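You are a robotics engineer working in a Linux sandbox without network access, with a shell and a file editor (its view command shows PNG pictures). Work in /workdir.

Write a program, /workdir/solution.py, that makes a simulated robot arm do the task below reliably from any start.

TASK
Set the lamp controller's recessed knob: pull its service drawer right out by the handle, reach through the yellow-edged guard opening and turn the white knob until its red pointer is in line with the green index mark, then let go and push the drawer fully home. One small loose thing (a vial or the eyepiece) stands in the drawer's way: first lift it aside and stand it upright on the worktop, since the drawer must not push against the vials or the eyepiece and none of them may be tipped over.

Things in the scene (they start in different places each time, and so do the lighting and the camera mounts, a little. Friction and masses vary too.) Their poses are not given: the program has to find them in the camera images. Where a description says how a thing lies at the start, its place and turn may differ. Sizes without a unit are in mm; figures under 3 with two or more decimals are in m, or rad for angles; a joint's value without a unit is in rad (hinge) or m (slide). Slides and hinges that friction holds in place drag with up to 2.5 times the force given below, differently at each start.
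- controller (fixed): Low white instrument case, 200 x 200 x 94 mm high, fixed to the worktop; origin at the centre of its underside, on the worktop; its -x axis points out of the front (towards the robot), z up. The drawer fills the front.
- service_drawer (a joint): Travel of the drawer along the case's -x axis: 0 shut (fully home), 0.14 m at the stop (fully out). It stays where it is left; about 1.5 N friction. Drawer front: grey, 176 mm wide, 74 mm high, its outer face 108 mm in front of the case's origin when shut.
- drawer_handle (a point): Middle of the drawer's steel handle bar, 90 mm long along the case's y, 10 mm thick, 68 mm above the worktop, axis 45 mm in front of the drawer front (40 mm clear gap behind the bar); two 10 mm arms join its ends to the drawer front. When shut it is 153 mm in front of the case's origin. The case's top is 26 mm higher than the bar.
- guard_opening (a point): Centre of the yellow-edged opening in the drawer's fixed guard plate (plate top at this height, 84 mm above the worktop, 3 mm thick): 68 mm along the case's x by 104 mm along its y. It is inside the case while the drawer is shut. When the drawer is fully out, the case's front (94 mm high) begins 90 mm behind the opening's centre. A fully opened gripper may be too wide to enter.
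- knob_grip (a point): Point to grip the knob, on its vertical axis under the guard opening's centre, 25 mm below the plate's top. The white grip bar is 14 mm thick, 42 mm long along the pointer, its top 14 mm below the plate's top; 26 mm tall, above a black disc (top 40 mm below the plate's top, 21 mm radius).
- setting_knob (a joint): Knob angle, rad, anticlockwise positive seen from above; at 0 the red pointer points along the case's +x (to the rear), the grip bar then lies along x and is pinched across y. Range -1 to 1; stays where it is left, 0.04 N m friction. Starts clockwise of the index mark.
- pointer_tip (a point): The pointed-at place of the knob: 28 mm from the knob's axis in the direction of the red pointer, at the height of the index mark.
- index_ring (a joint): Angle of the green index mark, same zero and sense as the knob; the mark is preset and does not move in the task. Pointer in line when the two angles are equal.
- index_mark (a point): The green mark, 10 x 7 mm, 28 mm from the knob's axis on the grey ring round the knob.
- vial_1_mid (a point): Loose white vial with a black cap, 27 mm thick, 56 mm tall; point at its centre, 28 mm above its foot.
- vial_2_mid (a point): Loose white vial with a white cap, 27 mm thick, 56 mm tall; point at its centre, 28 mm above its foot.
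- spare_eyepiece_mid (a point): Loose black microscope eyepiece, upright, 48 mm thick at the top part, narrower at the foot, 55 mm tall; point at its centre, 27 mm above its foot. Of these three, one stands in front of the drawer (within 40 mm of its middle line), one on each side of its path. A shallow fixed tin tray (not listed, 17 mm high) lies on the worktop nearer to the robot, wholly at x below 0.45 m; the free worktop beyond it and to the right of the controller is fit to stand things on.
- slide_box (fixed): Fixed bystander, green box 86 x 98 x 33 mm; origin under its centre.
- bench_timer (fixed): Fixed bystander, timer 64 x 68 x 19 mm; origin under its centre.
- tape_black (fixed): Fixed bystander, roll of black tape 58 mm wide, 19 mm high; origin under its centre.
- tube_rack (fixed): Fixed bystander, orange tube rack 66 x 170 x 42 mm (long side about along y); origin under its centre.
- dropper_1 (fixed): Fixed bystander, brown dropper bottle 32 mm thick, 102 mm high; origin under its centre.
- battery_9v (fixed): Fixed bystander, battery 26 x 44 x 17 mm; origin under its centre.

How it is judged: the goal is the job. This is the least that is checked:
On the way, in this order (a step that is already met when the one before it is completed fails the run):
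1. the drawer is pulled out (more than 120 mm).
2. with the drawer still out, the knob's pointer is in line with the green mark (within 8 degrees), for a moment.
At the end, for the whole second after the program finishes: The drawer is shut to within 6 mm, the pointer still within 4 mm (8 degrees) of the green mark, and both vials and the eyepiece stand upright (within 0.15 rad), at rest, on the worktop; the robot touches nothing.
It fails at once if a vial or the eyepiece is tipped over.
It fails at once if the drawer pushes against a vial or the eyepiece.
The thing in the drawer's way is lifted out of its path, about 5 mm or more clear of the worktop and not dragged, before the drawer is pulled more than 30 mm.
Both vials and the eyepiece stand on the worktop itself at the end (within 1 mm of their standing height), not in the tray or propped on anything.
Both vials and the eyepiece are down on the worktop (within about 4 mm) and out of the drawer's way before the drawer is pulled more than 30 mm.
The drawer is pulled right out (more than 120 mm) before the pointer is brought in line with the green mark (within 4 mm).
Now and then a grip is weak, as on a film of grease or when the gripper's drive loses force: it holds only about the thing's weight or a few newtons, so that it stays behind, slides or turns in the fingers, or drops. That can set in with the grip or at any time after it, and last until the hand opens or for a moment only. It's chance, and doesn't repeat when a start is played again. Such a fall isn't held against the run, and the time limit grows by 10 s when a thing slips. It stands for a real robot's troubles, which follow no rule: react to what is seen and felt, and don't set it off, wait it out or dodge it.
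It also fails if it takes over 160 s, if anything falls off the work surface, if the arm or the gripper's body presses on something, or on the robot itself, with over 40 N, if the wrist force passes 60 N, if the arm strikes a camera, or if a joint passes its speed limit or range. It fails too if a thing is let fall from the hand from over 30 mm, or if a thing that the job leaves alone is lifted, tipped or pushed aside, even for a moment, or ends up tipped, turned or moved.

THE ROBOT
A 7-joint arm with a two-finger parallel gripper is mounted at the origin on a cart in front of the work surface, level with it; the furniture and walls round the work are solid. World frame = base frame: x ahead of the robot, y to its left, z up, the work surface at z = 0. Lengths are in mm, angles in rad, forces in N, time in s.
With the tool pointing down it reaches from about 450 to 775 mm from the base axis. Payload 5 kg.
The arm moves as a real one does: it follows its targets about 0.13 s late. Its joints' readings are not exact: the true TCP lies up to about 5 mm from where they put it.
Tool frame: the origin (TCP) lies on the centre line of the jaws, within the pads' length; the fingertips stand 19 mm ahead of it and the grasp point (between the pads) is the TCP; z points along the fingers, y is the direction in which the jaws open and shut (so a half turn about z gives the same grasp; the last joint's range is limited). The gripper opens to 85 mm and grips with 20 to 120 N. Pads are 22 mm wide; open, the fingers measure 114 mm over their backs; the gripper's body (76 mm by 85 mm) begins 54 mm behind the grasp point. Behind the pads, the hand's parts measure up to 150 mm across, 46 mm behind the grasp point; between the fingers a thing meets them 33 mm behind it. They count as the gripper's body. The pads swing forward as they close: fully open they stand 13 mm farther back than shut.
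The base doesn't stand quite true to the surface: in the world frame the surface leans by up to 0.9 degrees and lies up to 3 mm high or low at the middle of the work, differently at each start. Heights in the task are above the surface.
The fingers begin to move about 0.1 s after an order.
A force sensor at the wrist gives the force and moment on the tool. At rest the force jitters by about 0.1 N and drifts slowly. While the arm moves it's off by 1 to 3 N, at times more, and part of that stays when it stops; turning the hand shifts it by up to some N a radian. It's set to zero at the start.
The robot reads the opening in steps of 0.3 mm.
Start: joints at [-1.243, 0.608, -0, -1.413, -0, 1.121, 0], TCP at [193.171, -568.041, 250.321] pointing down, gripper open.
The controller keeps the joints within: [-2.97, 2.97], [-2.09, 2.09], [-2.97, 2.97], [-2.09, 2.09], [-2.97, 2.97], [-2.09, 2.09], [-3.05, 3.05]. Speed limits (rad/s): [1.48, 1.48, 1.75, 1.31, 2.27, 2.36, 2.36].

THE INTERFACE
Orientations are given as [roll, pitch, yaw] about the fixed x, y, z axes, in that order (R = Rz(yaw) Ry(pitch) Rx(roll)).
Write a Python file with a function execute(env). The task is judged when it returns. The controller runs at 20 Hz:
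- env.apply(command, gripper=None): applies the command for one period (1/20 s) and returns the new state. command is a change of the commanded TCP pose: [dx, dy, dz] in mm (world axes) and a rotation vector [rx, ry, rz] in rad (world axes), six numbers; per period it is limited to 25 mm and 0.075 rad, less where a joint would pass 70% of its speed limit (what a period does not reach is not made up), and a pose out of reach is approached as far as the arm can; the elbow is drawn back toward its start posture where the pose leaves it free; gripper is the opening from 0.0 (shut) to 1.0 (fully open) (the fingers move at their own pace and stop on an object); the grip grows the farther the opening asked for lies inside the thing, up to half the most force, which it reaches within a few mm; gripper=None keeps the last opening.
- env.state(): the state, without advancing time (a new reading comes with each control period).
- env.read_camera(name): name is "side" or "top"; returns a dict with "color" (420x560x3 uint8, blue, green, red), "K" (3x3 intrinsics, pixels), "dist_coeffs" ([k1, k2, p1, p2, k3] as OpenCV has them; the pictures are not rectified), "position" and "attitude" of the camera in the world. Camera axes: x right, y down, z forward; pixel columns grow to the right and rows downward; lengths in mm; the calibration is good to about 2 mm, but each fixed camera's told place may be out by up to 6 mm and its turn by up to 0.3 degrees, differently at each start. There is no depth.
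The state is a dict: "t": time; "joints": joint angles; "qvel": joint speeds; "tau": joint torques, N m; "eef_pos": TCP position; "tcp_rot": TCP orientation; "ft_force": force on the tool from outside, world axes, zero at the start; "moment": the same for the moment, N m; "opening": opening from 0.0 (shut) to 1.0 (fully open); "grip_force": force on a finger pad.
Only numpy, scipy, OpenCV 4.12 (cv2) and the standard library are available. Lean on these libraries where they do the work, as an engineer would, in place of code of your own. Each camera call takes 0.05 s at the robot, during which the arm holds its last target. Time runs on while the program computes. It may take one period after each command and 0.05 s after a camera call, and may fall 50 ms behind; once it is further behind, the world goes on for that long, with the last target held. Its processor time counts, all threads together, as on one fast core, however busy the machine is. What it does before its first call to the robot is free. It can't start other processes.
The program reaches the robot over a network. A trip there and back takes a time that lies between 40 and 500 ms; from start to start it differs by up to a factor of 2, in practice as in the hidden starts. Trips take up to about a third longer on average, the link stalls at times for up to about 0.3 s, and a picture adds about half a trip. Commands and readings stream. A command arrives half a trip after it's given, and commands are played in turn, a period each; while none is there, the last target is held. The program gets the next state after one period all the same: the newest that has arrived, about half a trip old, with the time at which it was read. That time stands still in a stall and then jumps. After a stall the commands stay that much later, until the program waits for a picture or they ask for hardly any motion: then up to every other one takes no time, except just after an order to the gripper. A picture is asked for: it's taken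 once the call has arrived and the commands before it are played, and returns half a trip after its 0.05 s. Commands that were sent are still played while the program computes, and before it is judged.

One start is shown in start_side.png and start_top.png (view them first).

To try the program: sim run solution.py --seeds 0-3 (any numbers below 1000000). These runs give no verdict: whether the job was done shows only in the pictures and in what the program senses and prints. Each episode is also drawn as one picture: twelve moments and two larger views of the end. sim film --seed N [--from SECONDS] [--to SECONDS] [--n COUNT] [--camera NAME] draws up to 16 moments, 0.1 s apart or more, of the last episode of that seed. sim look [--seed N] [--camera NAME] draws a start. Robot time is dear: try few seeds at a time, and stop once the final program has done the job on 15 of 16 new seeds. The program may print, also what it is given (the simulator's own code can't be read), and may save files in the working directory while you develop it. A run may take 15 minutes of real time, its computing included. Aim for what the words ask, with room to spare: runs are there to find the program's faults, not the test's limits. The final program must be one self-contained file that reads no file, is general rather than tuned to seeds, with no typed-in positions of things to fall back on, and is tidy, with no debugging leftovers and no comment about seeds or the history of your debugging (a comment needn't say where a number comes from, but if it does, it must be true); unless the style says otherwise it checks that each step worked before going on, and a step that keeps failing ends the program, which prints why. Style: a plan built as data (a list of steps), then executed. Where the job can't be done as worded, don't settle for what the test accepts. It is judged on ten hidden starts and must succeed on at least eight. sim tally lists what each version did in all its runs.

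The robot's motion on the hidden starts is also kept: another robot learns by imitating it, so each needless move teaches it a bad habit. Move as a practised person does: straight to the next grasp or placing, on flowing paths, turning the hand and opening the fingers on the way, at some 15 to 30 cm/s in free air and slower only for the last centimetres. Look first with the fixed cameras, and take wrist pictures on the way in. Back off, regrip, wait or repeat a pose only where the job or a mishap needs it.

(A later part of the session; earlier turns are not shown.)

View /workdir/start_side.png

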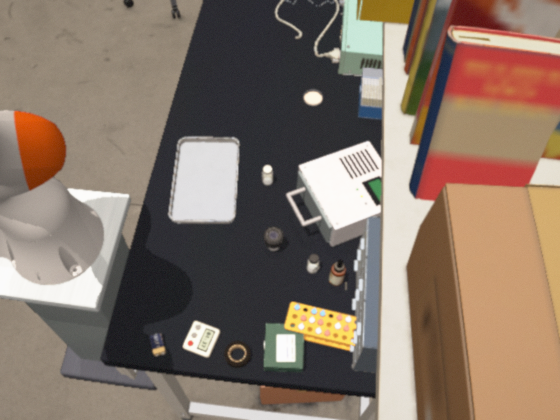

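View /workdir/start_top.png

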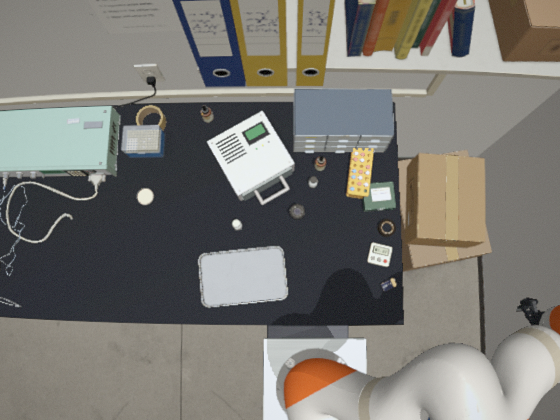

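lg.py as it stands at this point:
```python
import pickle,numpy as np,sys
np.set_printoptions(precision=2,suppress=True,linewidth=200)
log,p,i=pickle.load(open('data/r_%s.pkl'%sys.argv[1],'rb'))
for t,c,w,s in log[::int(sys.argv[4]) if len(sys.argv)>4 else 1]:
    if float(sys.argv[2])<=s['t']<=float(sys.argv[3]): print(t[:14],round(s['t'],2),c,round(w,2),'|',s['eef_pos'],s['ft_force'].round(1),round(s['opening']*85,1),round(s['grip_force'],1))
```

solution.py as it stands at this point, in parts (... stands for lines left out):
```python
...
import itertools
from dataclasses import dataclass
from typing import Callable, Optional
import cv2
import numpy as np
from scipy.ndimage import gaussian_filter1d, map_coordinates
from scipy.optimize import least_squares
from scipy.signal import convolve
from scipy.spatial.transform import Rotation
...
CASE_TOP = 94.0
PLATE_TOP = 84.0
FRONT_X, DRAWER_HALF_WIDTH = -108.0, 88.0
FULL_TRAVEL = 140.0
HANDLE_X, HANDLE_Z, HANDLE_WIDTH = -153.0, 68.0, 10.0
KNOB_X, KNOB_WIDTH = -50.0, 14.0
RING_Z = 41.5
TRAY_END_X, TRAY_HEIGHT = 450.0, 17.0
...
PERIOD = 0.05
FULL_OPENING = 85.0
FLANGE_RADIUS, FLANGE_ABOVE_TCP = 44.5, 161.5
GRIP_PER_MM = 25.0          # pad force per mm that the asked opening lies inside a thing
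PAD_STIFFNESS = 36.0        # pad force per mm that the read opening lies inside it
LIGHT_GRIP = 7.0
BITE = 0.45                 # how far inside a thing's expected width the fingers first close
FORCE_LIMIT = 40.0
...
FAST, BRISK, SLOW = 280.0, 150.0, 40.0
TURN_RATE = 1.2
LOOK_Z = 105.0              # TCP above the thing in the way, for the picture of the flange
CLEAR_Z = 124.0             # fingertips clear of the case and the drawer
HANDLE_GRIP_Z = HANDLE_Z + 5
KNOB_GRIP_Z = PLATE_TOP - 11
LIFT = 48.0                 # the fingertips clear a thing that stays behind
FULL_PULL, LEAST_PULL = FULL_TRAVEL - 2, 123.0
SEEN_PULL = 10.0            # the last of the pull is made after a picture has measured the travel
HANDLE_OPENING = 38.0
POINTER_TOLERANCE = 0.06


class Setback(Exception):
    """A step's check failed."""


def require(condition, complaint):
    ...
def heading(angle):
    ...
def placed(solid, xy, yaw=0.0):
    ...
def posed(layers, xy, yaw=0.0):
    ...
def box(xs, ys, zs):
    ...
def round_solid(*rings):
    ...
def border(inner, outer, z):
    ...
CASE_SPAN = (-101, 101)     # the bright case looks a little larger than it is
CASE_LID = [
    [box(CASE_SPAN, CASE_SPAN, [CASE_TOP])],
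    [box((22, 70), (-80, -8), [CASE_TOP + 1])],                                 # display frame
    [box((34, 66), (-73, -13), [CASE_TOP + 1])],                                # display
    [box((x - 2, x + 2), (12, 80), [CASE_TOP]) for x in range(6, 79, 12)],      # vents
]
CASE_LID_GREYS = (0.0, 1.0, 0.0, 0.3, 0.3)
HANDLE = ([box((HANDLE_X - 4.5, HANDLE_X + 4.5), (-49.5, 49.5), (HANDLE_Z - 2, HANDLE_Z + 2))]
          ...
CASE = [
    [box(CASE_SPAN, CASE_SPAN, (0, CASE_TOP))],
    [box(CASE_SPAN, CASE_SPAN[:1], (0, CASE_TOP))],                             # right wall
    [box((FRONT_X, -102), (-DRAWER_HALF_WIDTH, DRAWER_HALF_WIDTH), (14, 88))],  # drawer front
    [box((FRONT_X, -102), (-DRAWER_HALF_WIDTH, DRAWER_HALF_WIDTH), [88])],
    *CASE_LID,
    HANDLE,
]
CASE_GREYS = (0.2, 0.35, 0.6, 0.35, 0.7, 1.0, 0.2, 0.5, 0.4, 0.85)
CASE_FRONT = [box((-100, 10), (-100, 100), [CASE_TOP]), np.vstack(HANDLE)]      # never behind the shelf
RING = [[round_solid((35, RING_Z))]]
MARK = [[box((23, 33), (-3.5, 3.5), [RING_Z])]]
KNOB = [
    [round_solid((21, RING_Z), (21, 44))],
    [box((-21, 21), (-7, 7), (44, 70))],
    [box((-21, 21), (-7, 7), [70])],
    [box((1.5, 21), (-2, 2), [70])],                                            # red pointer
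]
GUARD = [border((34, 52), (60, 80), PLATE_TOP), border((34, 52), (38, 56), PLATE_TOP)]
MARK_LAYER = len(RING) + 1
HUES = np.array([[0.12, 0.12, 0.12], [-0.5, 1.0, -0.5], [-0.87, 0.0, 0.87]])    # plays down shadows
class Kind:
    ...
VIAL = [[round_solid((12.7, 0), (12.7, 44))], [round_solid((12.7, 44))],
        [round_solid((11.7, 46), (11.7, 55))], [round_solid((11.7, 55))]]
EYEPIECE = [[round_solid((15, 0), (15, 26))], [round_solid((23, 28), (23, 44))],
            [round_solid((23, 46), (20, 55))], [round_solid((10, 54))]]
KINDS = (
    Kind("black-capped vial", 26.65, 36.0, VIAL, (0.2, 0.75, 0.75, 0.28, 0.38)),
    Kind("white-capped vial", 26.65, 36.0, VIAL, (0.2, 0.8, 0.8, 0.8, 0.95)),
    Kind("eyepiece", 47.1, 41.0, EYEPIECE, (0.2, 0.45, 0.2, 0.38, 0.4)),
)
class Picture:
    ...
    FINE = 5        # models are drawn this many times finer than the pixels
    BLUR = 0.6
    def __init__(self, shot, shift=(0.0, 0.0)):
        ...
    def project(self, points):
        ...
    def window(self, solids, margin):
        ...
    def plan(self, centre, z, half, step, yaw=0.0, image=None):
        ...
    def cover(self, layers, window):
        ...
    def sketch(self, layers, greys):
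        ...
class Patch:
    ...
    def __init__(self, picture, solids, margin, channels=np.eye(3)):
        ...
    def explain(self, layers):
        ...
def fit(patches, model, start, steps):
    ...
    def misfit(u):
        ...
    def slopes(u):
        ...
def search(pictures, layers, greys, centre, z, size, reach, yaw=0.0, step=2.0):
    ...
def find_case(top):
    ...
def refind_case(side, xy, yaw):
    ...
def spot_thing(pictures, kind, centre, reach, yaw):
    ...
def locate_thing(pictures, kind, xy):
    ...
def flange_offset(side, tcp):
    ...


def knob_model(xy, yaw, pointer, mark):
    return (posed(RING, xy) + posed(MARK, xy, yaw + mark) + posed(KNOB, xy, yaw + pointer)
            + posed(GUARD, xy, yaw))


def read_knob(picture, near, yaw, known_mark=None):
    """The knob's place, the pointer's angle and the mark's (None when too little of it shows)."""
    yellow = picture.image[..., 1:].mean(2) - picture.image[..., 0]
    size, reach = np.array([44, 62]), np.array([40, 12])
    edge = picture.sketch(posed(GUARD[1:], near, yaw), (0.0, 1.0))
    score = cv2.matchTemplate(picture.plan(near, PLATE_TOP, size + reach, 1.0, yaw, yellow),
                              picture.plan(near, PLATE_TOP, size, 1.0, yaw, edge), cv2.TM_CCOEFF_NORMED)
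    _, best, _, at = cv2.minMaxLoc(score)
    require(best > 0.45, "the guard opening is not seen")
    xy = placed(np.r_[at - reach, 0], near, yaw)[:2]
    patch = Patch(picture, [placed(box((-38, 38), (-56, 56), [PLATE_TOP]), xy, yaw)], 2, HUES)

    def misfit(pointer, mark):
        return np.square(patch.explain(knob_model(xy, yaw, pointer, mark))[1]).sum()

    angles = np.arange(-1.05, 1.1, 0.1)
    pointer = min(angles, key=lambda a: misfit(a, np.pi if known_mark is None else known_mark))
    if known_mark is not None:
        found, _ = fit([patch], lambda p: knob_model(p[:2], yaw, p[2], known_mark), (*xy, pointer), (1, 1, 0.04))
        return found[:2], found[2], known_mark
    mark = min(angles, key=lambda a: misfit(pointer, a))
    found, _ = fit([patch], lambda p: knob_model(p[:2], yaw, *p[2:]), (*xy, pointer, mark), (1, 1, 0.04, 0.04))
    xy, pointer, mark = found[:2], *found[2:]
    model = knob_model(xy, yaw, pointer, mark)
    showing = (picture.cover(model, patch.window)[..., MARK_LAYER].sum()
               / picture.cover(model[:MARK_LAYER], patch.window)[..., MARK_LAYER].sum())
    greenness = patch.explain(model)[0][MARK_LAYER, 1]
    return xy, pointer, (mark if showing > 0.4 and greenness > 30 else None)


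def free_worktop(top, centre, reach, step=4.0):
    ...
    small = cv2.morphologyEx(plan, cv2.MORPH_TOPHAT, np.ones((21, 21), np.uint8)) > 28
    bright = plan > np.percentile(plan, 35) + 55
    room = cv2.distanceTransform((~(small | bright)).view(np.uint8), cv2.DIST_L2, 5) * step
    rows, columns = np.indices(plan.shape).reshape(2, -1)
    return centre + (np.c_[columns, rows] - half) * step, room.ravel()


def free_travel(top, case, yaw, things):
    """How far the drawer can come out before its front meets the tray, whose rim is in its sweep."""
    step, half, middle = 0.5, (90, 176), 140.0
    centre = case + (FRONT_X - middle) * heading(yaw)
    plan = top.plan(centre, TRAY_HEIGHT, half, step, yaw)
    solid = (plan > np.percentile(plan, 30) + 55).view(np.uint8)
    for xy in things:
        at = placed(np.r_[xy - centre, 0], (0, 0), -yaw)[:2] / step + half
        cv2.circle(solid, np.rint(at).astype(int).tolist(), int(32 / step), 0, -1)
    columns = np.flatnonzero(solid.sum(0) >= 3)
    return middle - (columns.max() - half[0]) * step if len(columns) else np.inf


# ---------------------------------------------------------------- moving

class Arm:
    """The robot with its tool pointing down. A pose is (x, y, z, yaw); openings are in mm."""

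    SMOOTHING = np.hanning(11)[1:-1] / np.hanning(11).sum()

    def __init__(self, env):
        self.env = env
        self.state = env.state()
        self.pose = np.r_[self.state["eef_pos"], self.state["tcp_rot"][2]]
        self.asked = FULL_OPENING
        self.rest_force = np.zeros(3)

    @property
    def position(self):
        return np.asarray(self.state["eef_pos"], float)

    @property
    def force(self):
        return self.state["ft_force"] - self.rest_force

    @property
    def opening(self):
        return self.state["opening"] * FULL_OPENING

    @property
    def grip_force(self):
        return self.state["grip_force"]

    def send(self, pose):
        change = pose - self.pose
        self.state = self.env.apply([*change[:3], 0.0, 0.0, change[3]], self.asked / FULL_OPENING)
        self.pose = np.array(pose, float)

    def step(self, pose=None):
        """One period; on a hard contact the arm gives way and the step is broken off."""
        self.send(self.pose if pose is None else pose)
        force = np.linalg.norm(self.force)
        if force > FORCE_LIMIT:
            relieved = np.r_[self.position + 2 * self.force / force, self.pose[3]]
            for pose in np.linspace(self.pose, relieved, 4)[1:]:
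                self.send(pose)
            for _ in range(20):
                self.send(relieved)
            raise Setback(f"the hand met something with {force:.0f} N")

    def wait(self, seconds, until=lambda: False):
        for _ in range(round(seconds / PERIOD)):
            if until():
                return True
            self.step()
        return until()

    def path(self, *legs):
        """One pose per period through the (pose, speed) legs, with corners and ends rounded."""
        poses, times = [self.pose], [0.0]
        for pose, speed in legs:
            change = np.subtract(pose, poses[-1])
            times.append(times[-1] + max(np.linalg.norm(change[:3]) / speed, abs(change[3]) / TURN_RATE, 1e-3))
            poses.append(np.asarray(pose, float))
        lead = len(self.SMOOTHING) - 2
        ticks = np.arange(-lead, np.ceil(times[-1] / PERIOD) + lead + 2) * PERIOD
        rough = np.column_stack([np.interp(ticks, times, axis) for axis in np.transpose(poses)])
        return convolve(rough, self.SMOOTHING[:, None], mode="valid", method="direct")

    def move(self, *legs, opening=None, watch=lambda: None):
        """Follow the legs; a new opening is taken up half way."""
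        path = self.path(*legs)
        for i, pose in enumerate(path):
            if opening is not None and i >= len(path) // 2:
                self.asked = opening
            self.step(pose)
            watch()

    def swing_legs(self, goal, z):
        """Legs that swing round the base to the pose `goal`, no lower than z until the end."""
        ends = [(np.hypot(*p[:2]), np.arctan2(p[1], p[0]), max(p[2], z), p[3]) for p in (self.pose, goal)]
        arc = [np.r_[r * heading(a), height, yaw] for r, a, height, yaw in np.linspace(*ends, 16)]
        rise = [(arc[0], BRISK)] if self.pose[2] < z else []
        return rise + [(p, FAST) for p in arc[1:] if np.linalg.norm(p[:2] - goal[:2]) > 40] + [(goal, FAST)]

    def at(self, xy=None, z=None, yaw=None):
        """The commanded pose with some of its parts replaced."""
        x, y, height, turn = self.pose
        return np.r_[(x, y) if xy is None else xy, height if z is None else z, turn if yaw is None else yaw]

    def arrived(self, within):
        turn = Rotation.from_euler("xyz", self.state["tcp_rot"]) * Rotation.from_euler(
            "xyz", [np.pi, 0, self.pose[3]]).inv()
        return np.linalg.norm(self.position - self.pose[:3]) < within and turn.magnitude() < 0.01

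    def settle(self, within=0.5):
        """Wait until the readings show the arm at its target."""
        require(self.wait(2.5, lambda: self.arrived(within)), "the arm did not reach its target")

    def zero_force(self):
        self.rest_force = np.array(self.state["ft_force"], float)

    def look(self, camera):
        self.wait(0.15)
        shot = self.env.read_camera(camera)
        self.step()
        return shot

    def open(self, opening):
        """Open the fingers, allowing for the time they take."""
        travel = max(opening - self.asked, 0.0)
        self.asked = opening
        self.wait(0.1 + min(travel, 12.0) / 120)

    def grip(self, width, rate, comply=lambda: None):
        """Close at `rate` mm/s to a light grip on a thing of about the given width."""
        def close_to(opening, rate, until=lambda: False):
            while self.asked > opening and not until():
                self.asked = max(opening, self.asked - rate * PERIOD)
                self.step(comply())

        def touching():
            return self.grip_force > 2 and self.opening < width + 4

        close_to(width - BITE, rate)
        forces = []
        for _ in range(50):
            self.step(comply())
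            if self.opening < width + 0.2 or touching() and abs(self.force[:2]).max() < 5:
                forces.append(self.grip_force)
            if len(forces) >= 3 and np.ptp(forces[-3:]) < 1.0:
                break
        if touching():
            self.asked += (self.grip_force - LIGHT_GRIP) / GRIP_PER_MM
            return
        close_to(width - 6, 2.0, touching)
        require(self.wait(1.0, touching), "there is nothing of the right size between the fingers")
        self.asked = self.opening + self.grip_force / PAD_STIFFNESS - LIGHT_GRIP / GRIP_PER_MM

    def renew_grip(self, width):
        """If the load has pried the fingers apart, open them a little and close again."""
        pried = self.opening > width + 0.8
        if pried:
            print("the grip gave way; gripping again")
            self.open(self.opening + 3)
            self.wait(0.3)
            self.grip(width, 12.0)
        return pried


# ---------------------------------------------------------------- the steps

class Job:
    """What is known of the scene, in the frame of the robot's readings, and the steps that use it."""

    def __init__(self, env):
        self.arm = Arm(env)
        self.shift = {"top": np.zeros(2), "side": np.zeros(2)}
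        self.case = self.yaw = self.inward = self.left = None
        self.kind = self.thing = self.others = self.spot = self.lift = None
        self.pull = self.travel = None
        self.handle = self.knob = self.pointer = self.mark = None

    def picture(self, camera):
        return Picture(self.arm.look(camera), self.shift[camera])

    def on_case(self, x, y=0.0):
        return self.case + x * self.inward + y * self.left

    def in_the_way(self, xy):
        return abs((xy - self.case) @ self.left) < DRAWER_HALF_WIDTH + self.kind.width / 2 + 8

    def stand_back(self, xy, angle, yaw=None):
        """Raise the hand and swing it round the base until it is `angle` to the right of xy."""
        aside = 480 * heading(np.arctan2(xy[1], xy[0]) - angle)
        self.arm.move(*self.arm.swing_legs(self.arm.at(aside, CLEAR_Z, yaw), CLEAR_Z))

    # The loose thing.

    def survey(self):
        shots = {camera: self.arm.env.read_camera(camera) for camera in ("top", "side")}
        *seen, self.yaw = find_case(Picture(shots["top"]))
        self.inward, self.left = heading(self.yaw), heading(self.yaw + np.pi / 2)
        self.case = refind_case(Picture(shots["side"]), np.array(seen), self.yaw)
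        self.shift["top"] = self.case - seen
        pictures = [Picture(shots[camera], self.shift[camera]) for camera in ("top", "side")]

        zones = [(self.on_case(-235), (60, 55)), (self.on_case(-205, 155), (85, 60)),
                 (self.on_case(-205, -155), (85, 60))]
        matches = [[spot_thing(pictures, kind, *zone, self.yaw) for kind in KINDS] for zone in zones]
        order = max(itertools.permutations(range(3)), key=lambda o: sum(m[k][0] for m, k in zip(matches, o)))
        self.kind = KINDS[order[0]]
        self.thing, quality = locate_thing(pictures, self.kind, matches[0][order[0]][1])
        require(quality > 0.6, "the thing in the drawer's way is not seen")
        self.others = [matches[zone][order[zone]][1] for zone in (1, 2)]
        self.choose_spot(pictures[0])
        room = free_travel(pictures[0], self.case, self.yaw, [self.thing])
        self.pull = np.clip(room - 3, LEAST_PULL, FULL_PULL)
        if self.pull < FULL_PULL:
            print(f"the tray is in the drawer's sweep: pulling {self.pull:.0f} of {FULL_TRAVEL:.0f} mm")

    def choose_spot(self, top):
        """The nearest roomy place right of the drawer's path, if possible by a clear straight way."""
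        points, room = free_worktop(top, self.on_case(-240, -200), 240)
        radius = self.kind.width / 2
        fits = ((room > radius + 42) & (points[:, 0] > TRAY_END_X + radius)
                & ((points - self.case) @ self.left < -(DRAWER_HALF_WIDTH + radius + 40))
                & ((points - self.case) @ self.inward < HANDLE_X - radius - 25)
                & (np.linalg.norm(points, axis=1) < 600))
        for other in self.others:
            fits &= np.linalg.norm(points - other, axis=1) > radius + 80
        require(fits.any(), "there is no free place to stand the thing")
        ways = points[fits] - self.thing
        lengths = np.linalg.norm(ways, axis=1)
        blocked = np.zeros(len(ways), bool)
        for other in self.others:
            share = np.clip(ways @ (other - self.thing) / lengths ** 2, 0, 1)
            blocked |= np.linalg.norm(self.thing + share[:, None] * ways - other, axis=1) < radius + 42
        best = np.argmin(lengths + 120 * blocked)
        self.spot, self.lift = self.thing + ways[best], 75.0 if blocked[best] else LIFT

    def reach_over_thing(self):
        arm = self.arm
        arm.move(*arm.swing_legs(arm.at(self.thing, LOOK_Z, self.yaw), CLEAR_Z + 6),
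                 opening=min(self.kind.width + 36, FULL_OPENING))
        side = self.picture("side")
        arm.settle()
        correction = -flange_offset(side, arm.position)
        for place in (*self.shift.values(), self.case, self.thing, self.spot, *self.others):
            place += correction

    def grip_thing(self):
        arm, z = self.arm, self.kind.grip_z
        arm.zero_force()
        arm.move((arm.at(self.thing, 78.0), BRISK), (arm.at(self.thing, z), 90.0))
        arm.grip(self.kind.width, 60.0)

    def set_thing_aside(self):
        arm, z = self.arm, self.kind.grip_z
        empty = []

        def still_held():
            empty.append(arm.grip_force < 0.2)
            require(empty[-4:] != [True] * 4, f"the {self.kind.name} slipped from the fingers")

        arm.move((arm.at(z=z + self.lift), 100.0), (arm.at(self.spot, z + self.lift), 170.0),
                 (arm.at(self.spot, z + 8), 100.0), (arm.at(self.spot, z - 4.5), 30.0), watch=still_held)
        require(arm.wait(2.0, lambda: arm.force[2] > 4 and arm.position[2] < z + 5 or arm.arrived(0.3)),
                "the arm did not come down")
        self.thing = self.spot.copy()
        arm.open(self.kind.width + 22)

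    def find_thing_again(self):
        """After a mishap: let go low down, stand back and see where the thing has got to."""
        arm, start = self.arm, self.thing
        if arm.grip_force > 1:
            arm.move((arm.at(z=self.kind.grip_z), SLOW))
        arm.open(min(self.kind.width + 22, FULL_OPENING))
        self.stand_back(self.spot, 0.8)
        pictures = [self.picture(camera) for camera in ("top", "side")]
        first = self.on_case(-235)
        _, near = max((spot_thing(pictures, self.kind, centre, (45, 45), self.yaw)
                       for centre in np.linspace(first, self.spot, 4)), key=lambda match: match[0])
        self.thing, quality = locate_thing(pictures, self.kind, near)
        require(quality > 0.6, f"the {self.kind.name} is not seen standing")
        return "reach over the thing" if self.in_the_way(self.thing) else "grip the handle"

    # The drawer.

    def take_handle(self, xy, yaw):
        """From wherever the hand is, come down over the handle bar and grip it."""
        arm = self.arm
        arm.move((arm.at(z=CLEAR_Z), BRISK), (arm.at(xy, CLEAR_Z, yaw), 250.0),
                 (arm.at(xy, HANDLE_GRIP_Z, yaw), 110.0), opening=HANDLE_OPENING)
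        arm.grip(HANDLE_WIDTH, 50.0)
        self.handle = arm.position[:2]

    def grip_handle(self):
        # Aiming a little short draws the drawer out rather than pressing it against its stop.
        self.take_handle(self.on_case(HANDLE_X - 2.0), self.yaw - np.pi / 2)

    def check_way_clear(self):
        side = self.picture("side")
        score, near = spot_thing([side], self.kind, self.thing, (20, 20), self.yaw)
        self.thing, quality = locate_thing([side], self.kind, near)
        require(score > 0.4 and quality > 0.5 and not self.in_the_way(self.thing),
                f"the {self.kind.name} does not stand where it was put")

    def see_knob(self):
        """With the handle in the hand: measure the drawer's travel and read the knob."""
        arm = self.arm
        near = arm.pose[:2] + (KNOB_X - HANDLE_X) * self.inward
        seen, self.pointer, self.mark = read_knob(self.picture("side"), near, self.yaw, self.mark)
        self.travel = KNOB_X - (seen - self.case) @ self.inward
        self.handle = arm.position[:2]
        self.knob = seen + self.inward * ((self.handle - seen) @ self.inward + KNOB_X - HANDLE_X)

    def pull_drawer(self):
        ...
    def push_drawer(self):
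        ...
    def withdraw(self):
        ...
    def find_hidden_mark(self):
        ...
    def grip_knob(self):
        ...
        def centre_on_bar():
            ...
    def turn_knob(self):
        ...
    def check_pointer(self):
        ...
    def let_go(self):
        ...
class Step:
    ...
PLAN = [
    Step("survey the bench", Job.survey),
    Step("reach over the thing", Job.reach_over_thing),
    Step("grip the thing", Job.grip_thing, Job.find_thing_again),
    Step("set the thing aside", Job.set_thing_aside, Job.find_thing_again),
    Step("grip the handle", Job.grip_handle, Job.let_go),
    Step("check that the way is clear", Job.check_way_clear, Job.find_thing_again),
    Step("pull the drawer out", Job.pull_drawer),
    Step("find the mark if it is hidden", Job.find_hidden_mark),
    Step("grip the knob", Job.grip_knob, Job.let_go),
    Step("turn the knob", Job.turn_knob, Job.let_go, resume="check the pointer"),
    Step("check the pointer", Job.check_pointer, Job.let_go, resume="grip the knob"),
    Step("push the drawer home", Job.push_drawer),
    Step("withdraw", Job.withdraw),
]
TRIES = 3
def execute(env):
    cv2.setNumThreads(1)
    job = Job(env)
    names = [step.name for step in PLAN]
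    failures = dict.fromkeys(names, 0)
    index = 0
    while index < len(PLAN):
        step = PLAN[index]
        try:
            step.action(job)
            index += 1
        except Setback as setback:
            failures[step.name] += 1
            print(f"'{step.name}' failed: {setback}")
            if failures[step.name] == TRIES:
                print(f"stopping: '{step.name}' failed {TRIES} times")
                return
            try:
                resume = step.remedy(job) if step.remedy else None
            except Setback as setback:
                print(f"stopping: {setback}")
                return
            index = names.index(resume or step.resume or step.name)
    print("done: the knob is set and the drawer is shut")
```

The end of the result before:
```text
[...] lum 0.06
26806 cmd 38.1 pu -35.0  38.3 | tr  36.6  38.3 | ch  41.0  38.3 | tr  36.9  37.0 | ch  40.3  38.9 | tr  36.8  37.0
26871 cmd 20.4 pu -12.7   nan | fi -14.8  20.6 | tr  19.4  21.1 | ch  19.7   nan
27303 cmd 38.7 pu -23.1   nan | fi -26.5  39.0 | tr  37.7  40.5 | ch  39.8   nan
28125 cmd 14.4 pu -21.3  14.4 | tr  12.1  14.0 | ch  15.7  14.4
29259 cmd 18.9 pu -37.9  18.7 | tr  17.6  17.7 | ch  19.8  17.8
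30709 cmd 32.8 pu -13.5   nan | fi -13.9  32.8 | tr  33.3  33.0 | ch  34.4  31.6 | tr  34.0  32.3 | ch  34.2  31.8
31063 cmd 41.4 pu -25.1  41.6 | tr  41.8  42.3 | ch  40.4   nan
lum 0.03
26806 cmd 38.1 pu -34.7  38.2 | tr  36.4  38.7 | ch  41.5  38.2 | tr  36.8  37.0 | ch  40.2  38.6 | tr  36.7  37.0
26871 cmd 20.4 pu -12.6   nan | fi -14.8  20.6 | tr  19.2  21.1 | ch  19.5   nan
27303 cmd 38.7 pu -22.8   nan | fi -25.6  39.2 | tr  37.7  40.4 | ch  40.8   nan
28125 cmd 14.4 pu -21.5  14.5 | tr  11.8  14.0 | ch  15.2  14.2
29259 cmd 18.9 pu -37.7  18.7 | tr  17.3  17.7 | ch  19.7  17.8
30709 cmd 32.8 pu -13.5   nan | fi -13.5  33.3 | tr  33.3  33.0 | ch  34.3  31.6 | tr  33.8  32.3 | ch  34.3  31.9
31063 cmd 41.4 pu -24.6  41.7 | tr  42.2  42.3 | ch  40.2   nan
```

```bash
cd /workdir; python3 - <<'E'
s=open('solution.py').read()
def R(a,b):
    global s
    assert a in s,a
    s=s.replace(a,b)
def B(a,b,new):
    global s
    i=s.index(a);j=s.index(b,i);s=s[:i]+new+s[j:]
R("""        room = free_travel(pictures[0], self.case, self.yaw, [self.thing])
        self.pull = np.clip(room - 3, LEAST_PULL, FULL_PULL)
""","""        self.pull = np.clip(free_travel(pictures[0], self.case, self.yaw, self.thing), LEAST_PULL, FULL_PULL)
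""")
R("def free_travel(top, case, yaw, things):","def free_travel(top, case, yaw, thing):")
R("meets the tray, whose rim is in its sweep.","meets the tray, once the thing is gone.")
R("""    for xy in things:
        at = placed(np.r_[xy - centre, 0], (0, 0), -yaw)[:2] / step + half
        cv2.circle(solid, np.rint(at).astype(int).tolist(), int(32 / step), 0, -1)
""","""    at = placed(np.r_[thing - centre, 0], (0, 0), -yaw)[:2] / step + half
    cv2.circle(solid, np.rint(at).astype(int).tolist(), int(32 / step), 0, -1)
""")
R("near, yaw, known_mark=None):","near, yaw):")
B("    pointer = min(angles","    mark = min(angles","    pointer = min(angles, key=lambda a: misfit(a, np.pi))\n")
R("showing > 0.4 and greenness > 30","showing > 0.25 and greenness > 40")
R("""        seen, self.pointer, self.mark = read_knob(self.picture("side"), near, self.yaw, self.mark)
""","""        seen, self.pointer, mark = read_knob(self.picture("side"), near, self.yaw)
        self.mark = self.mark if mark is None else mark
""")
R("POINTER_TOLERANCE = 0.06","POINTER_TOLERANCE = 0.085")
R("arm.grip_force < 0.2)","arm.grip_force < 0.02)")
R("""    def in_the_way(self, xy):
        return abs((xy - self.case) @ self.left) < DRAWER_HALF_WIDTH + self.kind.width / 2 + 8
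""","""    def in_the_way(self, xy):
        return np.abs((xy - self.case) @ self.left) < DRAWER_HALF_WIDTH + self.kind.width / 2 + 8
""")
R("""        points, room = free_worktop(top, self.on_case(-240, -200), 240)
""","""        points, room = self.worktop(top)
        self.room_at_start = room
""")
R("""    def stand_back(""","""    def worktop(self, top):
        return free_worktop(top, self.on_case(-240, -130), 240)

    def stand_back(""")
R("self.spot = self.lift = None","self.spot = self.lift = self.room_at_start = None\n        self.toppled = False")
B("    def find_thing_again","    # The drawer.",'''    def find_thing_again(self):
        """After a mishap: stand back, see where the thing has got to, and say where to go on."""
        self.arm.open(min(self.arm.asked + 22, FULL_OPENING))
        self.stand_back(self.spot, 0.8)
        pictures = [self.picture(camera) for camera in ("top", "side")]
        _, near = max((spot_thing(pictures, self.kind, centre, (45, 45), self.yaw)
                       for centre in np.linspace(self.on_case(-225), self.spot, 5)), key=lambda match: match[0])
        place, quality = locate_thing(pictures, self.kind, near)
        if quality > 0.72 and min(np.linalg.norm(place - other) for other in self.others) > 15:
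            self.thing = place
            return "reach over the thing" if self.in_the_way(place) else "grip the handle"
        points, room = self.worktop(pictures[0])
        new = points[(room == 0) & (self.room_at_start > 8)]
        require(len(new) > 10 and not self.in_the_way(new).any(),
                f"the {self.kind.name} has fallen over and is not seen clear of the drawer's way")
        self.toppled = True
        return "grip the handle"

''')
R("""    def check_way_clear(self):
""","""    def check_way_clear(self):
        if self.toppled:
            return
""")
R("""    print("done: the knob is set and the drawer is shut")""","""    print("the knob is set and the drawer is shut" + (f", but the {job.kind.name} has fallen over" * job.toppled))""")
open('solution.py','w').write(s)
E
sed -i 's/^TRUTH=True/TRUTH=False/' dev.py; sim run dev.py --seeds 8-13
```

```text
seed 8: ran (40.49 s, 0.09 s of it while the program computed)
  peaks (forces smoothed over 0.04 s; joint_speed as a share of its limit): {'wrist_N': 17.98, 'joint_speed': 0.64}
  printed:
      0.0 survey the bench F  0 w 85.1 g 0.0 ('eyepiece', np.float64(0.54), array([529.9 , 234.23]), array([502.04,  49.48]), 48.0)
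      6.6 reach over the t F  5 w 83.1 g 0.0 [-0.76  9.02]
      9.1 grip the thing   F  3 w 46.7 g 3.6 
     12.5 set the thing as F 10 w 46.7 g 5.4 
     16.9 grip the handle  F 11 w  9.8 g 6.5 
     18.0 check that the w F  3 w  9.8 g 6.9 ('seen-put', array([-1.38,  1.12]))
     20.9 pull the drawer  F 10 w  9.8 g 7.1 (array([138.  , -37.29,    nan]), 'handle by cam - by hand -2.05')
     23.7 find the mark if F 11 w 38.1 g 0.0 
     27.9 grip the knob    F 10 w 13.9 g 9.4 [0.25 0.79]
     30.0 turn the knob    F 10 w 13.6 g10.1 [0.56 1.62]
     34.8 check the pointe F  8 w  9.8 g 6.8 (array([138.83,  24.57,  22.61]), 'handle by cam - by hand -2.79')
     37.0 push the drawer  F 17 w  9.8 g 8.0 -0.21
     38.6 withdraw         F 18 w 38.1 g 0.0 
    the knob is set and the drawer is shut
    data/r_27482.pkl
seed 9: ran (38.46 s, 0.09 s of it while the program computed)
  peaks (forces smoothed over 0.04 s; joint_speed as a share of its limit): {'wrist_N': 22.52, 'joint_speed': 0.57}
  printed:
      0.0 survey the bench F  0 w 85.1 g 0.0 ('black-capped vial', np.float64(0.64), array([522.22, 150.25]), array([526.83, -65.53]), 48.0)
      5.6 reach over the t F  2 w 62.7 g 0.0 [ 5.09 -1.23]
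      8.0 grip the thing   F  2 w 26.3 g 4.9 
     11.3 set the thing as F 20 w 26.3 g 9.4 
     15.4 grip the handle  F 23 w  9.8 g 6.3 
     16.2 check that the w F  2 w  9.8 g 6.8 ('seen-put', array([0.97, 2.23]))
     19.1 pull the drawer  F 18 w  9.8 g 8.2 (array([138.  , -15.84,    nan]), 'handle by cam - by hand -1.50')
     22.0 find the mark if F 18 w 38.1 g 0.0 
     25.9 grip the knob    F  3 w 13.9 g10.1 [0.06 0.18]
     27.8 turn the knob    F  6 w 13.9 g 8.6 [0.16 0.1 ]
     31.9 check the pointe F  4 w  9.8 g 6.8 (array([138.16,  40.79,  40.53]), 'handle by cam - by hand -1.74')
     34.9 push the drawer  F 15 w  9.8 g 6.6 0.61
     36.6 withdraw         F 15 w 38.1 g 0.0 
    the knob is set and the drawer is shut
    data/r_28138.pkl
seed 10: ran (35.38 s, 0.1 s of it while the program computed)
  peaks (forces smoothed over 0.04 s; joint_speed as a share of its limit): {'wrist_N': 18.28, 'joint_speed': 0.57}
  printed:
      0.0 survey the bench F  0 w 85.1 g 0.0 ('eyepiece', np.float64(0.21), array([493.36, 129.39]), array([473.87, -45.39]), 75.0)
      5.3 reach over the t F  3 w 83.1 g 0.0 [ 2.81 -7.93]
      7.6 grip the thing   F  3 w 46.7 g 5.2 
     11.3 set the thing as F 14 w 46.7 g 6.7 
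     15.3 grip the handle  F 14 w  9.8 g 6.8 
     16.2 check that the w F  3 w  9.8 g 7.0 ('seen-put', array([-1.5 ,  0.12]))
     18.9 pull the drawer  F 17 w  9.8 g 7.9 (array([138.  , -32.25,  41.83]), 'handle by cam - by hand -0.59')
     23.2 grip the knob    F 17 w 13.9 g 9.8 [-0.    0.01]
     25.3 turn the knob    F  9 w 13.9 g11.4 [ 0.16 -0.48]
     29.4 check the pointe F  6 w  9.8 g 6.9 (array([138.54,  43.57,  41.96]), 'handle by cam - by hand -1.27')
     32.1 push the drawer  F 14 w  9.8 g 6.9 0.31
     33.6 withdraw         F 18 w 38.1 g 0.0 
    the knob is set and the drawer is shut
    data/r_29665.pkl
seed 11: ran (40.26 s, 0.07 s of it while the program computed)
  peaks (forces smoothed over 0.04 s; joint_speed as a share of its limit): {'wrist_N': 24.59, 'joint_speed': 0.62}
  printed:
      0.0 survey the bench F  0 w 85.1 g 0.0 ('white-capped vial', np.float64(0.28), array([465.76, 250.44]), array([473.65,  66.23]), 48.0)
      6.6 reach over the t F  3 w 62.7 g 0.0 [-0.68 -1.91]
      9.0 grip the thing   F  2 w 26.3 g 5.2 
     12.4 set the thing as F 18 w 26.3 g 8.5 
     16.6 grip the handle  F 21 w  9.8 g 6.1 
     17.8 check that the w F  3 w  9.8 g 6.8 ('seen-put', array([-0.86, -3.78]))
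     20.8 pull the drawer  F 13 w  9.8 g 5.9 (array([138.  , -24.55,    nan]), 'handle by cam - by hand -1.10')
     23.8 find the mark if F 13 w 38.1 g 0.0 
     27.8 grip the knob    F 17 w 13.6 g 8.4 [0.25 3.62]
     29.8 turn the knob    F  9 w 13.6 g 9.6 [0.48 4.37]
     34.4 check the pointe F  9 w  9.8 g 6.7 (array([138.71,  27.26,  24.33]), 'handle by cam - by hand -1.69')
     36.6 push the drawer  F 24 w  9.8 g 8.8 -0.18
     38.4 withdraw         F 25 w 38.1 g 0.0 
    the knob is set and the drawer is shut
    data/r_25934.pkl
seed 12: ran (35.73 s, 0.09 s of it while the program computed)
  peaks (forces smoothed over 0.04 s; joint_speed as a share of its limit): {'wrist_N': 19.88, 'joint_speed': 0.58}
  printed:
      0.0 survey the bench F  0 w 85.1 g 0.0 ('black-capped vial', np.float64(0.09), array([489.15, 208.77]), array([534.24,  -4.33]), 75.0)
      5.9 reach over the t F  4 w 62.7 g 0.0 [5.49 0.98]
      8.2 grip the thing   F  2 w 26.3 g 5.8 
     12.1 set the thing as F 17 w 26.3 g 8.7 
     16.1 grip the handle  F 20 w  9.8 g 6.6 
     16.9 check that the w F  2 w  9.8 g 6.9 ('seen-put', array([-0.54,  1.99]))
     19.7 pull the drawer  F 13 w  9.8 g 6.1 (array([138.  , -13.85,  37.68]), 'handle by cam - by hand -1.10')
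     24.2 grip the knob    F 13 w 13.6 g 9.0 [0.04 0.21]
     26.1 turn the knob    F  7 w 13.6 g12.1 [ 0.21 -0.09]
     30.2 check the pointe F  4 w  9.8 g 6.8 (array([138.24,  37.02,  37.09]), 'handle by cam - by hand -1.34')
     32.3 push the drawer  F 19 w  9.8 g 8.5 0.31
     33.9 withdraw         F 20 w 38.1 g 0.0 
    the knob is set and the drawer is shut
    data/r_25636.pkl
seed 13: ran (36.63 s, 0.1 s of it while the program computed)
  peaks (forces smoothed over 0.04 s; joint_speed as a share of its limit): {'wrist_N': 19.49, 'joint_speed': 0.55}
  printed:
      0.0 survey the bench F  0 w 85.1 g 0.0 ('black-capped vial', np.float64(0.28), array([502.32, 196.57]), array([465.92,  -9.48]), 48.0)
      5.9 reach over the t F  3 w 62.7 g 0.0 [ 4.13 -1.13]
      8.3 grip the thing   F  2 w 26.3 g 5.4 
     11.8 set the thing as F 17 w 26.3 g 8.6 
     16.0 grip the handle  F 20 w  9.8 g 6.6 
     17.0 check that the w F  3 w  9.8 g 6.9 ('seen-put', array([-1.41,  0.18]))
     19.8 pull the drawer  F 15 w  9.8 g 7.8 (array([138.  , -10.32,  27.81]), 'handle by cam - by hand -1.89')
     24.7 grip the knob    F 16 w 13.9 g13.8 [0.06 0.79]
     26.5 turn the knob    F  9 w 13.9 g12.9 [0.17 1.  ]
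     31.2 check the pointe F  7 w  9.8 g 6.8 (array([138.45,  26.9 ,  27.45]), 'handle by cam - by hand -2.39')
     33.3 push the drawer  F 10 w  9.8 g 7.1 -0.04
     34.9 withdraw         F 11 w 38.1 g 0.0 
    the knob is set and the drawer is shut
    data/r_30519.pkl
seed 8 drawn, picture: /workdir/pics/film_31_8.png
seed 9 drawn, picture: /workdir/pics/film_31_9.png
seed 10 drawn, picture: /workdir/pics/film_31_10.png
seed 11 drawn, picture: /workdir/pics/film_31_11.png
seed 12 drawn, picture: /workdir/pics/film_31_12.png
seed 13 drawn, picture: /workdir/pics/film_31_13.png
6 run
```

View /workdir/pics/film_31_12.png

```bash
cd /workdir; python3 lg.py 25934 24.8 30.6 2; python3 - <<'E'
import pickle,numpy as np,cv2
log,p,i=pickle.load(open('data/r_30519.pkl','rb'))
t=np.array([l[3]['t'] for l in log]);P=np.array([l[3]['eef_pos'] for l in log]);Y=np.unwrap([l[3]['tcp_rot'][2] for l in log]);W=np.array([l[3]['opening'] for l in log])
t,k=np.unique(t,return_index=True);P=P[k];Y=Y[k];W=W[k]
v=np.linalg.norm(np.gradient(P,t,axis=0),axis=1)
im=np.full((420,1800,3),255,np.uint8)
for y,c in((v,(0,0,0)),(abs(np.gradient(Y,t))*200,(255,0,0)),(W*300,(0,150,0)),(P[:,2],(0,0,255))):
    cv2.polylines(im,[np.c_[t*50,400-y].astype(np.int32)],False,c)
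for s in range(0,36,2):cv2.putText(im,str(s),(s*50,415),0,.4,(0,0,0))
cv2.imwrite('z.png',im)
E
```

View /workdir/z.png

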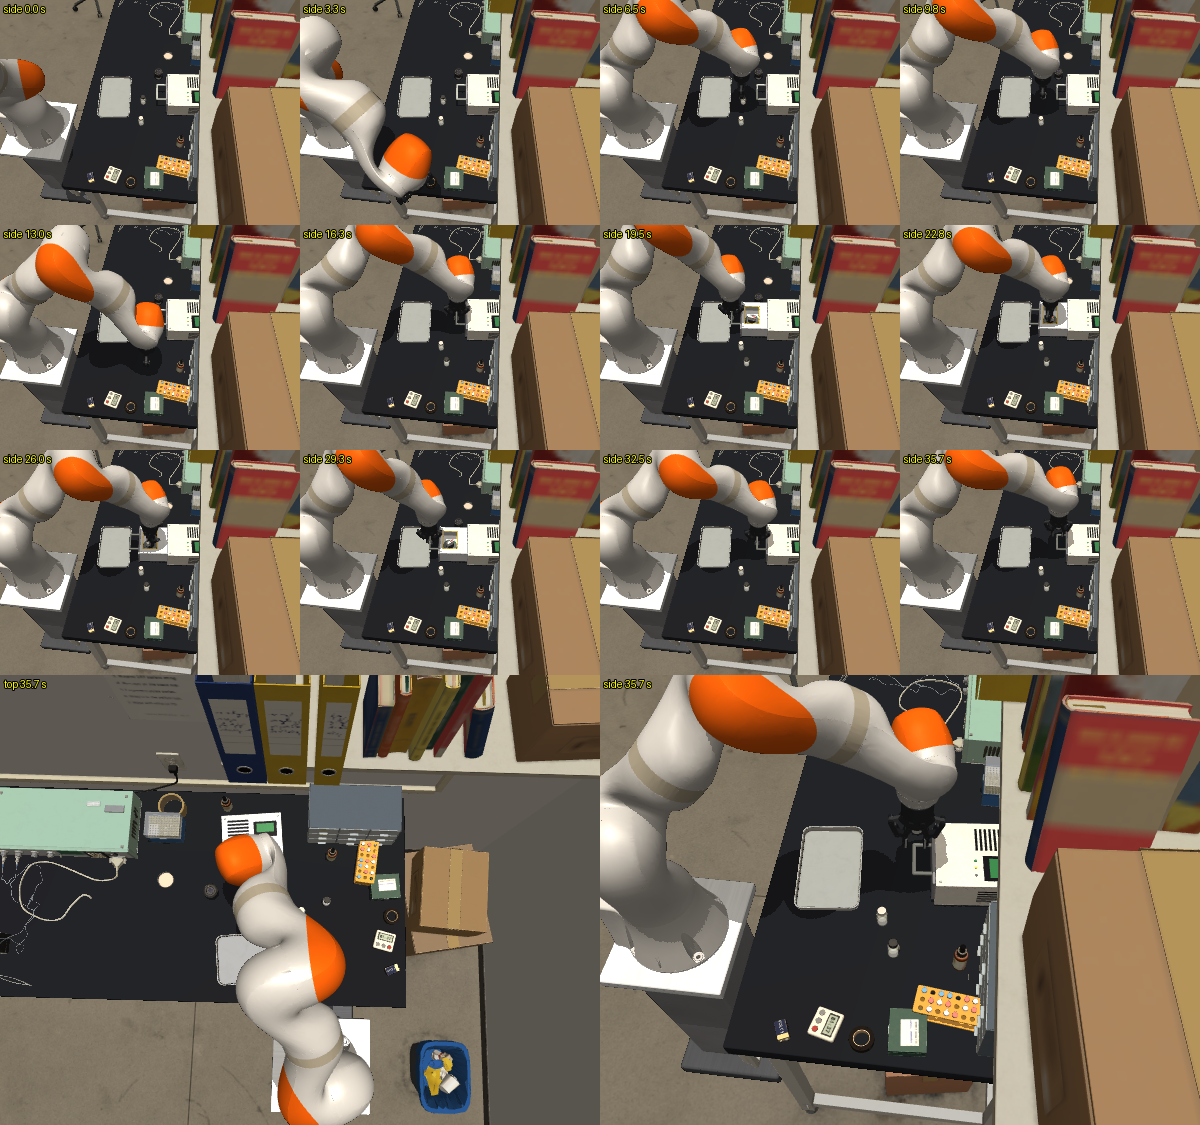

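```text
grip the knob 24.87 [514.64 219.26 119.58  -0.17] 27.0 | [488.31  56.45 124.01] [-0.7 -1.  -0.1] 38.1 0.0
grip the knob 24.93 [515.8  226.4  111.79  -0.17] 27.0 | [490.63  70.4  124.02] [-0.5 -0.3  0.2] 38.1 0.0
grip the knob 25.07 [516.   227.58 101.92  -0.17] 27.0 | [496.34 105.09 124.01] [ 0.2  0.2 -0.5] 38.1 0.0
grip the knob 25.17 [516.   227.58  93.12  -0.17] 27.0 | [500.38 129.73 124.01] [ 0.9 -0.4  0.3] 38.1 0.0
grip the knob 25.23 [516.   227.58  86.09  -0.17] 27.0 | [502.74 144.11 123.99] [ 0.6 -0.1  0.7] 38.1 0.0
grip the knob 25.38 [516.   227.58  80.21  -0.17] 27.0 | [508.75 180.8  123.88] [-0.8  0.1 -0.3] 38.1 0.0
grip the knob 25.47 [516.   227.58  75.76  -0.17] 27.0 | [511.97 200.97 122.75] [-0.1  1.4  0.5] 29.6 0.0
grip the knob 25.56 [516.   227.58  73.54  -0.17] 27.0 | [514.27 215.83 119.25] [-0.1  1.9  1.4] 26.9 0.0
grip the knob 25.68 [516.   227.58  73.02  -0.17] 27.0 | [515.62 224.97 110.6 ] [0.3 1.6 0.5] 26.9 0.0
grip the knob 25.77 [516.   227.58  73.    -0.17] 20.7 | [515.93 227.04 101.48] [0.5 0.8 0.4] 26.9 0.0
grip the knob 25.88 [516.   227.58  73.    -0.17] 20.1 | [515.95 227.46  93.04] [0.2 0.3 0.3] 26.9 0.0
grip the knob 25.98 [516.   227.58  73.    -0.17] 19.5 | [515.97 227.55  86.03] [-0.4 -0.5  0.2] 26.9 0.0
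grip the knob 26.06 [516.   227.58  73.    -0.17] 18.9 | [515.98 227.56  81.12] [-0.3  0.1 -0.1] 26.9 0.0
grip the knob 26.18 [516.   227.58  73.    -0.17] 18.3 | [515.95 227.55  76.1 ] [ 0.3 -0.   0.3] 26.9 0.0
grip the knob 26.27 [516.   227.58  73.    -0.17] 17.7 | [515.95 227.55  74.05] [ 0.1 -0.6 -0.3] 26.9 0.0
grip the knob 26.37 [516.   227.58  73.    -0.17] 17.1 | [515.96 227.56  73.24] [-0.1 -0.4  0.1] 26.9 0.0
grip the knob 26.47 [516.   227.58  73.    -0.17] 16.5 | [516.05 227.68  73.08] [-0.   7.9  3.9] 20.7 3.7
grip the knob 26.55 [515.55 229.12  73.    -0.17] 15.9 | [516.1  228.09  73.14] [0.1 6.  1. ] 20.1 3.0
grip the knob 26.67 [515.33 229.88  73.    -0.17] 15.3 | [516.11 228.28  73.17] [-0.2  9.3  2. ] 19.5 4.7
grip the knob 26.77 [514.95 231.2   73.    -0.17] 14.7 | [516.09 228.47  73.19] [-0.9 11.7  2. ] 18.6 5.6
grip the knob 26.87 [514.99 231.05  73.    -0.17] 14.1 | [516.05 228.61  73.2 ] [-1.2 13.4  2.4] 18.3 6.6
grip the knob 26.96 [515.04 230.88  73.    -0.17] 13.55 | [516.02 228.75  73.21] [-1.3 14.8  2.4] 17.7 7.4
grip the knob 27.01 [515.09 230.73  73.    -0.17] 13.55 | [516.01 228.84  73.22] [-1.5 16.   2.6] 17.4 7.9
grip the knob 27.16 [515.11 230.66  73.    -0.17] 13.55 | [515.88 229.27  73.24] [-1.4 15.1  2.8] 16.6 7.6
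grip the knob 27.27 [515.05 230.87  73.    -0.17] 13.55 | [515.72 229.82  73.23] [ 0.2 10.1  3.5] 15.7 5.1
grip the knob 27.38 [515.03 230.93  73.    -0.17] 13.55 | [515.48 230.53  73.2 ] [2.1 2.2 2.6] 15.1 1.2
grip the knob 27.46 [515.03 230.93  73.    -0.17] 13.55 | [515.2  230.89  73.09] [1.3 1.2 1. ] 14.5 0.8
grip the knob 27.55 [515.03 230.93  73.    -0.17] 13.55 | [515.17 231.11  73.08] [2.  1.6 0.1] 14.2 0.9
grip the knob 27.66 [515.03 230.93  73.    -0.17] 13.55 | [515.21 231.15  73.11] [1.5 3.2 0.6] 13.6 8.4
grip the knob 27.76 [515.03 230.93  73.    -0.17] 13.55 | [515.23 231.13  73.11] [1.5 4.  0.5] 13.6 8.4
turn the knob 27.86 [515.12 231.01  73.    -0.16] 13.61 | [515.24 231.11  73.11] [1.4 4.3 0.3] 13.6 8.4
turn the knob 27.95 [515.17 231.06  73.    -0.12] 13.61 | [515.23 231.14  73.11] [1.6 3.7 0.2] 13.6 8.4
turn the knob 28.07 [515.19 231.1   73.    -0.04] 13.61 | [515.22 231.16  73.11] [1.9 2.6 0.4] 13.6 8.4
turn the knob 28.17 [515.2  231.13  73.     0.07] 13.61 | [515.21 231.18  73.1 ] [2.1 2.8 0.3] 13.6 8.4
turn the knob 28.26 [515.21 231.16  73.     0.19] 13.61 | [515.21 231.19  73.11] [2.  2.7 0.6] 13.6 8.4
turn the knob 28.34 [515.21 231.17  73.     0.31] 13.61 | [515.21 231.19  73.11] [1.8 2.8 0.2] 13.6 8.4
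turn the knob 28.46 [515.21 231.18  73.     0.43] 13.61 | [515.21 231.19  73.1 ] [1.5 2.6 0.6] 13.6 8.4
turn the knob 28.57 [515.21 231.19  73.     0.55] 13.61 | [515.22 231.2   73.09] [0.6 2.2 2. ] 13.6 8.6
turn the knob 28.65 [515.22 231.2   73.     0.66] 13.61 | [515.24 231.23  73.1 ] [0.4 1.8 2.1] 13.6 8.7
turn the knob 28.74 [515.23 231.22  73.     0.72] 13.61 | [515.26 231.29  73.1 ] [0.8 2.1 2.9] 13.6 8.8
turn the knob 28.88 [515.25 231.26  73.     0.74] 13.61 | [515.29 231.39  73.12] [0.8 2.1 4.3] 13.6 8.9
turn the knob 28.97 [515.27 231.32  73.     0.74] 13.61 | [515.3  231.46  73.13] [1.3 3.5 4.5] 13.6 9.0
turn the knob 29.07 [515.27 231.32  73.     0.74] 13.61 | [515.32 231.53  73.15] [0.6 5.  4.5] 13.6 9.1
turn the knob 29.14 [515.27 231.32  73.     0.74] 13.61 | [515.3  231.6   73.16] [-0.   5.8  4.1] 13.6 9.1
turn the knob 29.21 [515.27 231.32  73.     0.74] 13.61 | [515.3  231.65  73.17] [-0.1  6.2  5.6] 13.6 9.3
turn the knob 29.37 [515.27 231.32  73.     0.74] 13.61 | [515.27 231.77  73.19] [-1.2  7.2  4.8] 13.6 9.6
turn the knob 29.46 [515.27 231.32  73.     0.74] 13.61 | [515.26 231.81  73.19] [-1.5  7.3  5.4] 13.6 9.6
turn the knob 29.57 [515.27 231.32  73.     0.74] 13.61 | [515.27 231.87  73.19] [-2.   7.1  5.3] 13.6 9.6
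turn the knob 29.68 [515.27 231.32  73.     0.74] 24.0 | [515.25 231.89  73.18] [-2.3  6.8  5. ] 13.6 9.6
turn the knob 29.77 [515.27 231.32  73.     0.74] 24.0 | [515.24 231.91  73.18] [-2.2  6.8  5. ] 13.6 9.6
check the poin 29.88 [515.27 231.32  73.14   0.74] 24.0 | [515.24 231.91  73.18] [-2.2  6.9  4.9] 13.6 9.6
check the poin 29.98 [515.27 231.32  75.45   0.74] 24.0 | [515.23 231.92  73.18] [-2.3  6.9  4.7] 13.6 9.6
check the poin 30.07 [515.27 231.32  82.95   0.74] 24.0 | [515.23 231.93  73.17] [-2.2  7.1  4.5] 13.6 9.5
check the poin 30.15 [515.25 231.32  95.61   0.74] 24.0 | [515.22 231.93  73.16] [-2.3  6.9  4.5] 13.6 9.5
check the poin 30.27 [514.47 231.06 109.37   0.75] 24.0 | [515.21 231.93  73.16] [-2.4  7.1  4.3] 13.6 9.5
check the poin 30.38 [510.77 229.85 119.15   0.79] 24.0 | [515.25 231.42  73.03] [ 0.3 -0.2  0.3] 23.1 0.0
check the poin 30.46 [503.09 227.34 123.33   0.88] 24.0 | [515.26 231.32  73.01] [0.5 0.1 0.5] 23.9 0.0
check the poin 30.57 [492.93 224.01 124.     1.  ] 24.0 | [515.22 231.3   73.5 ] [0.6 0.5 0.1] 23.9 0.0
```

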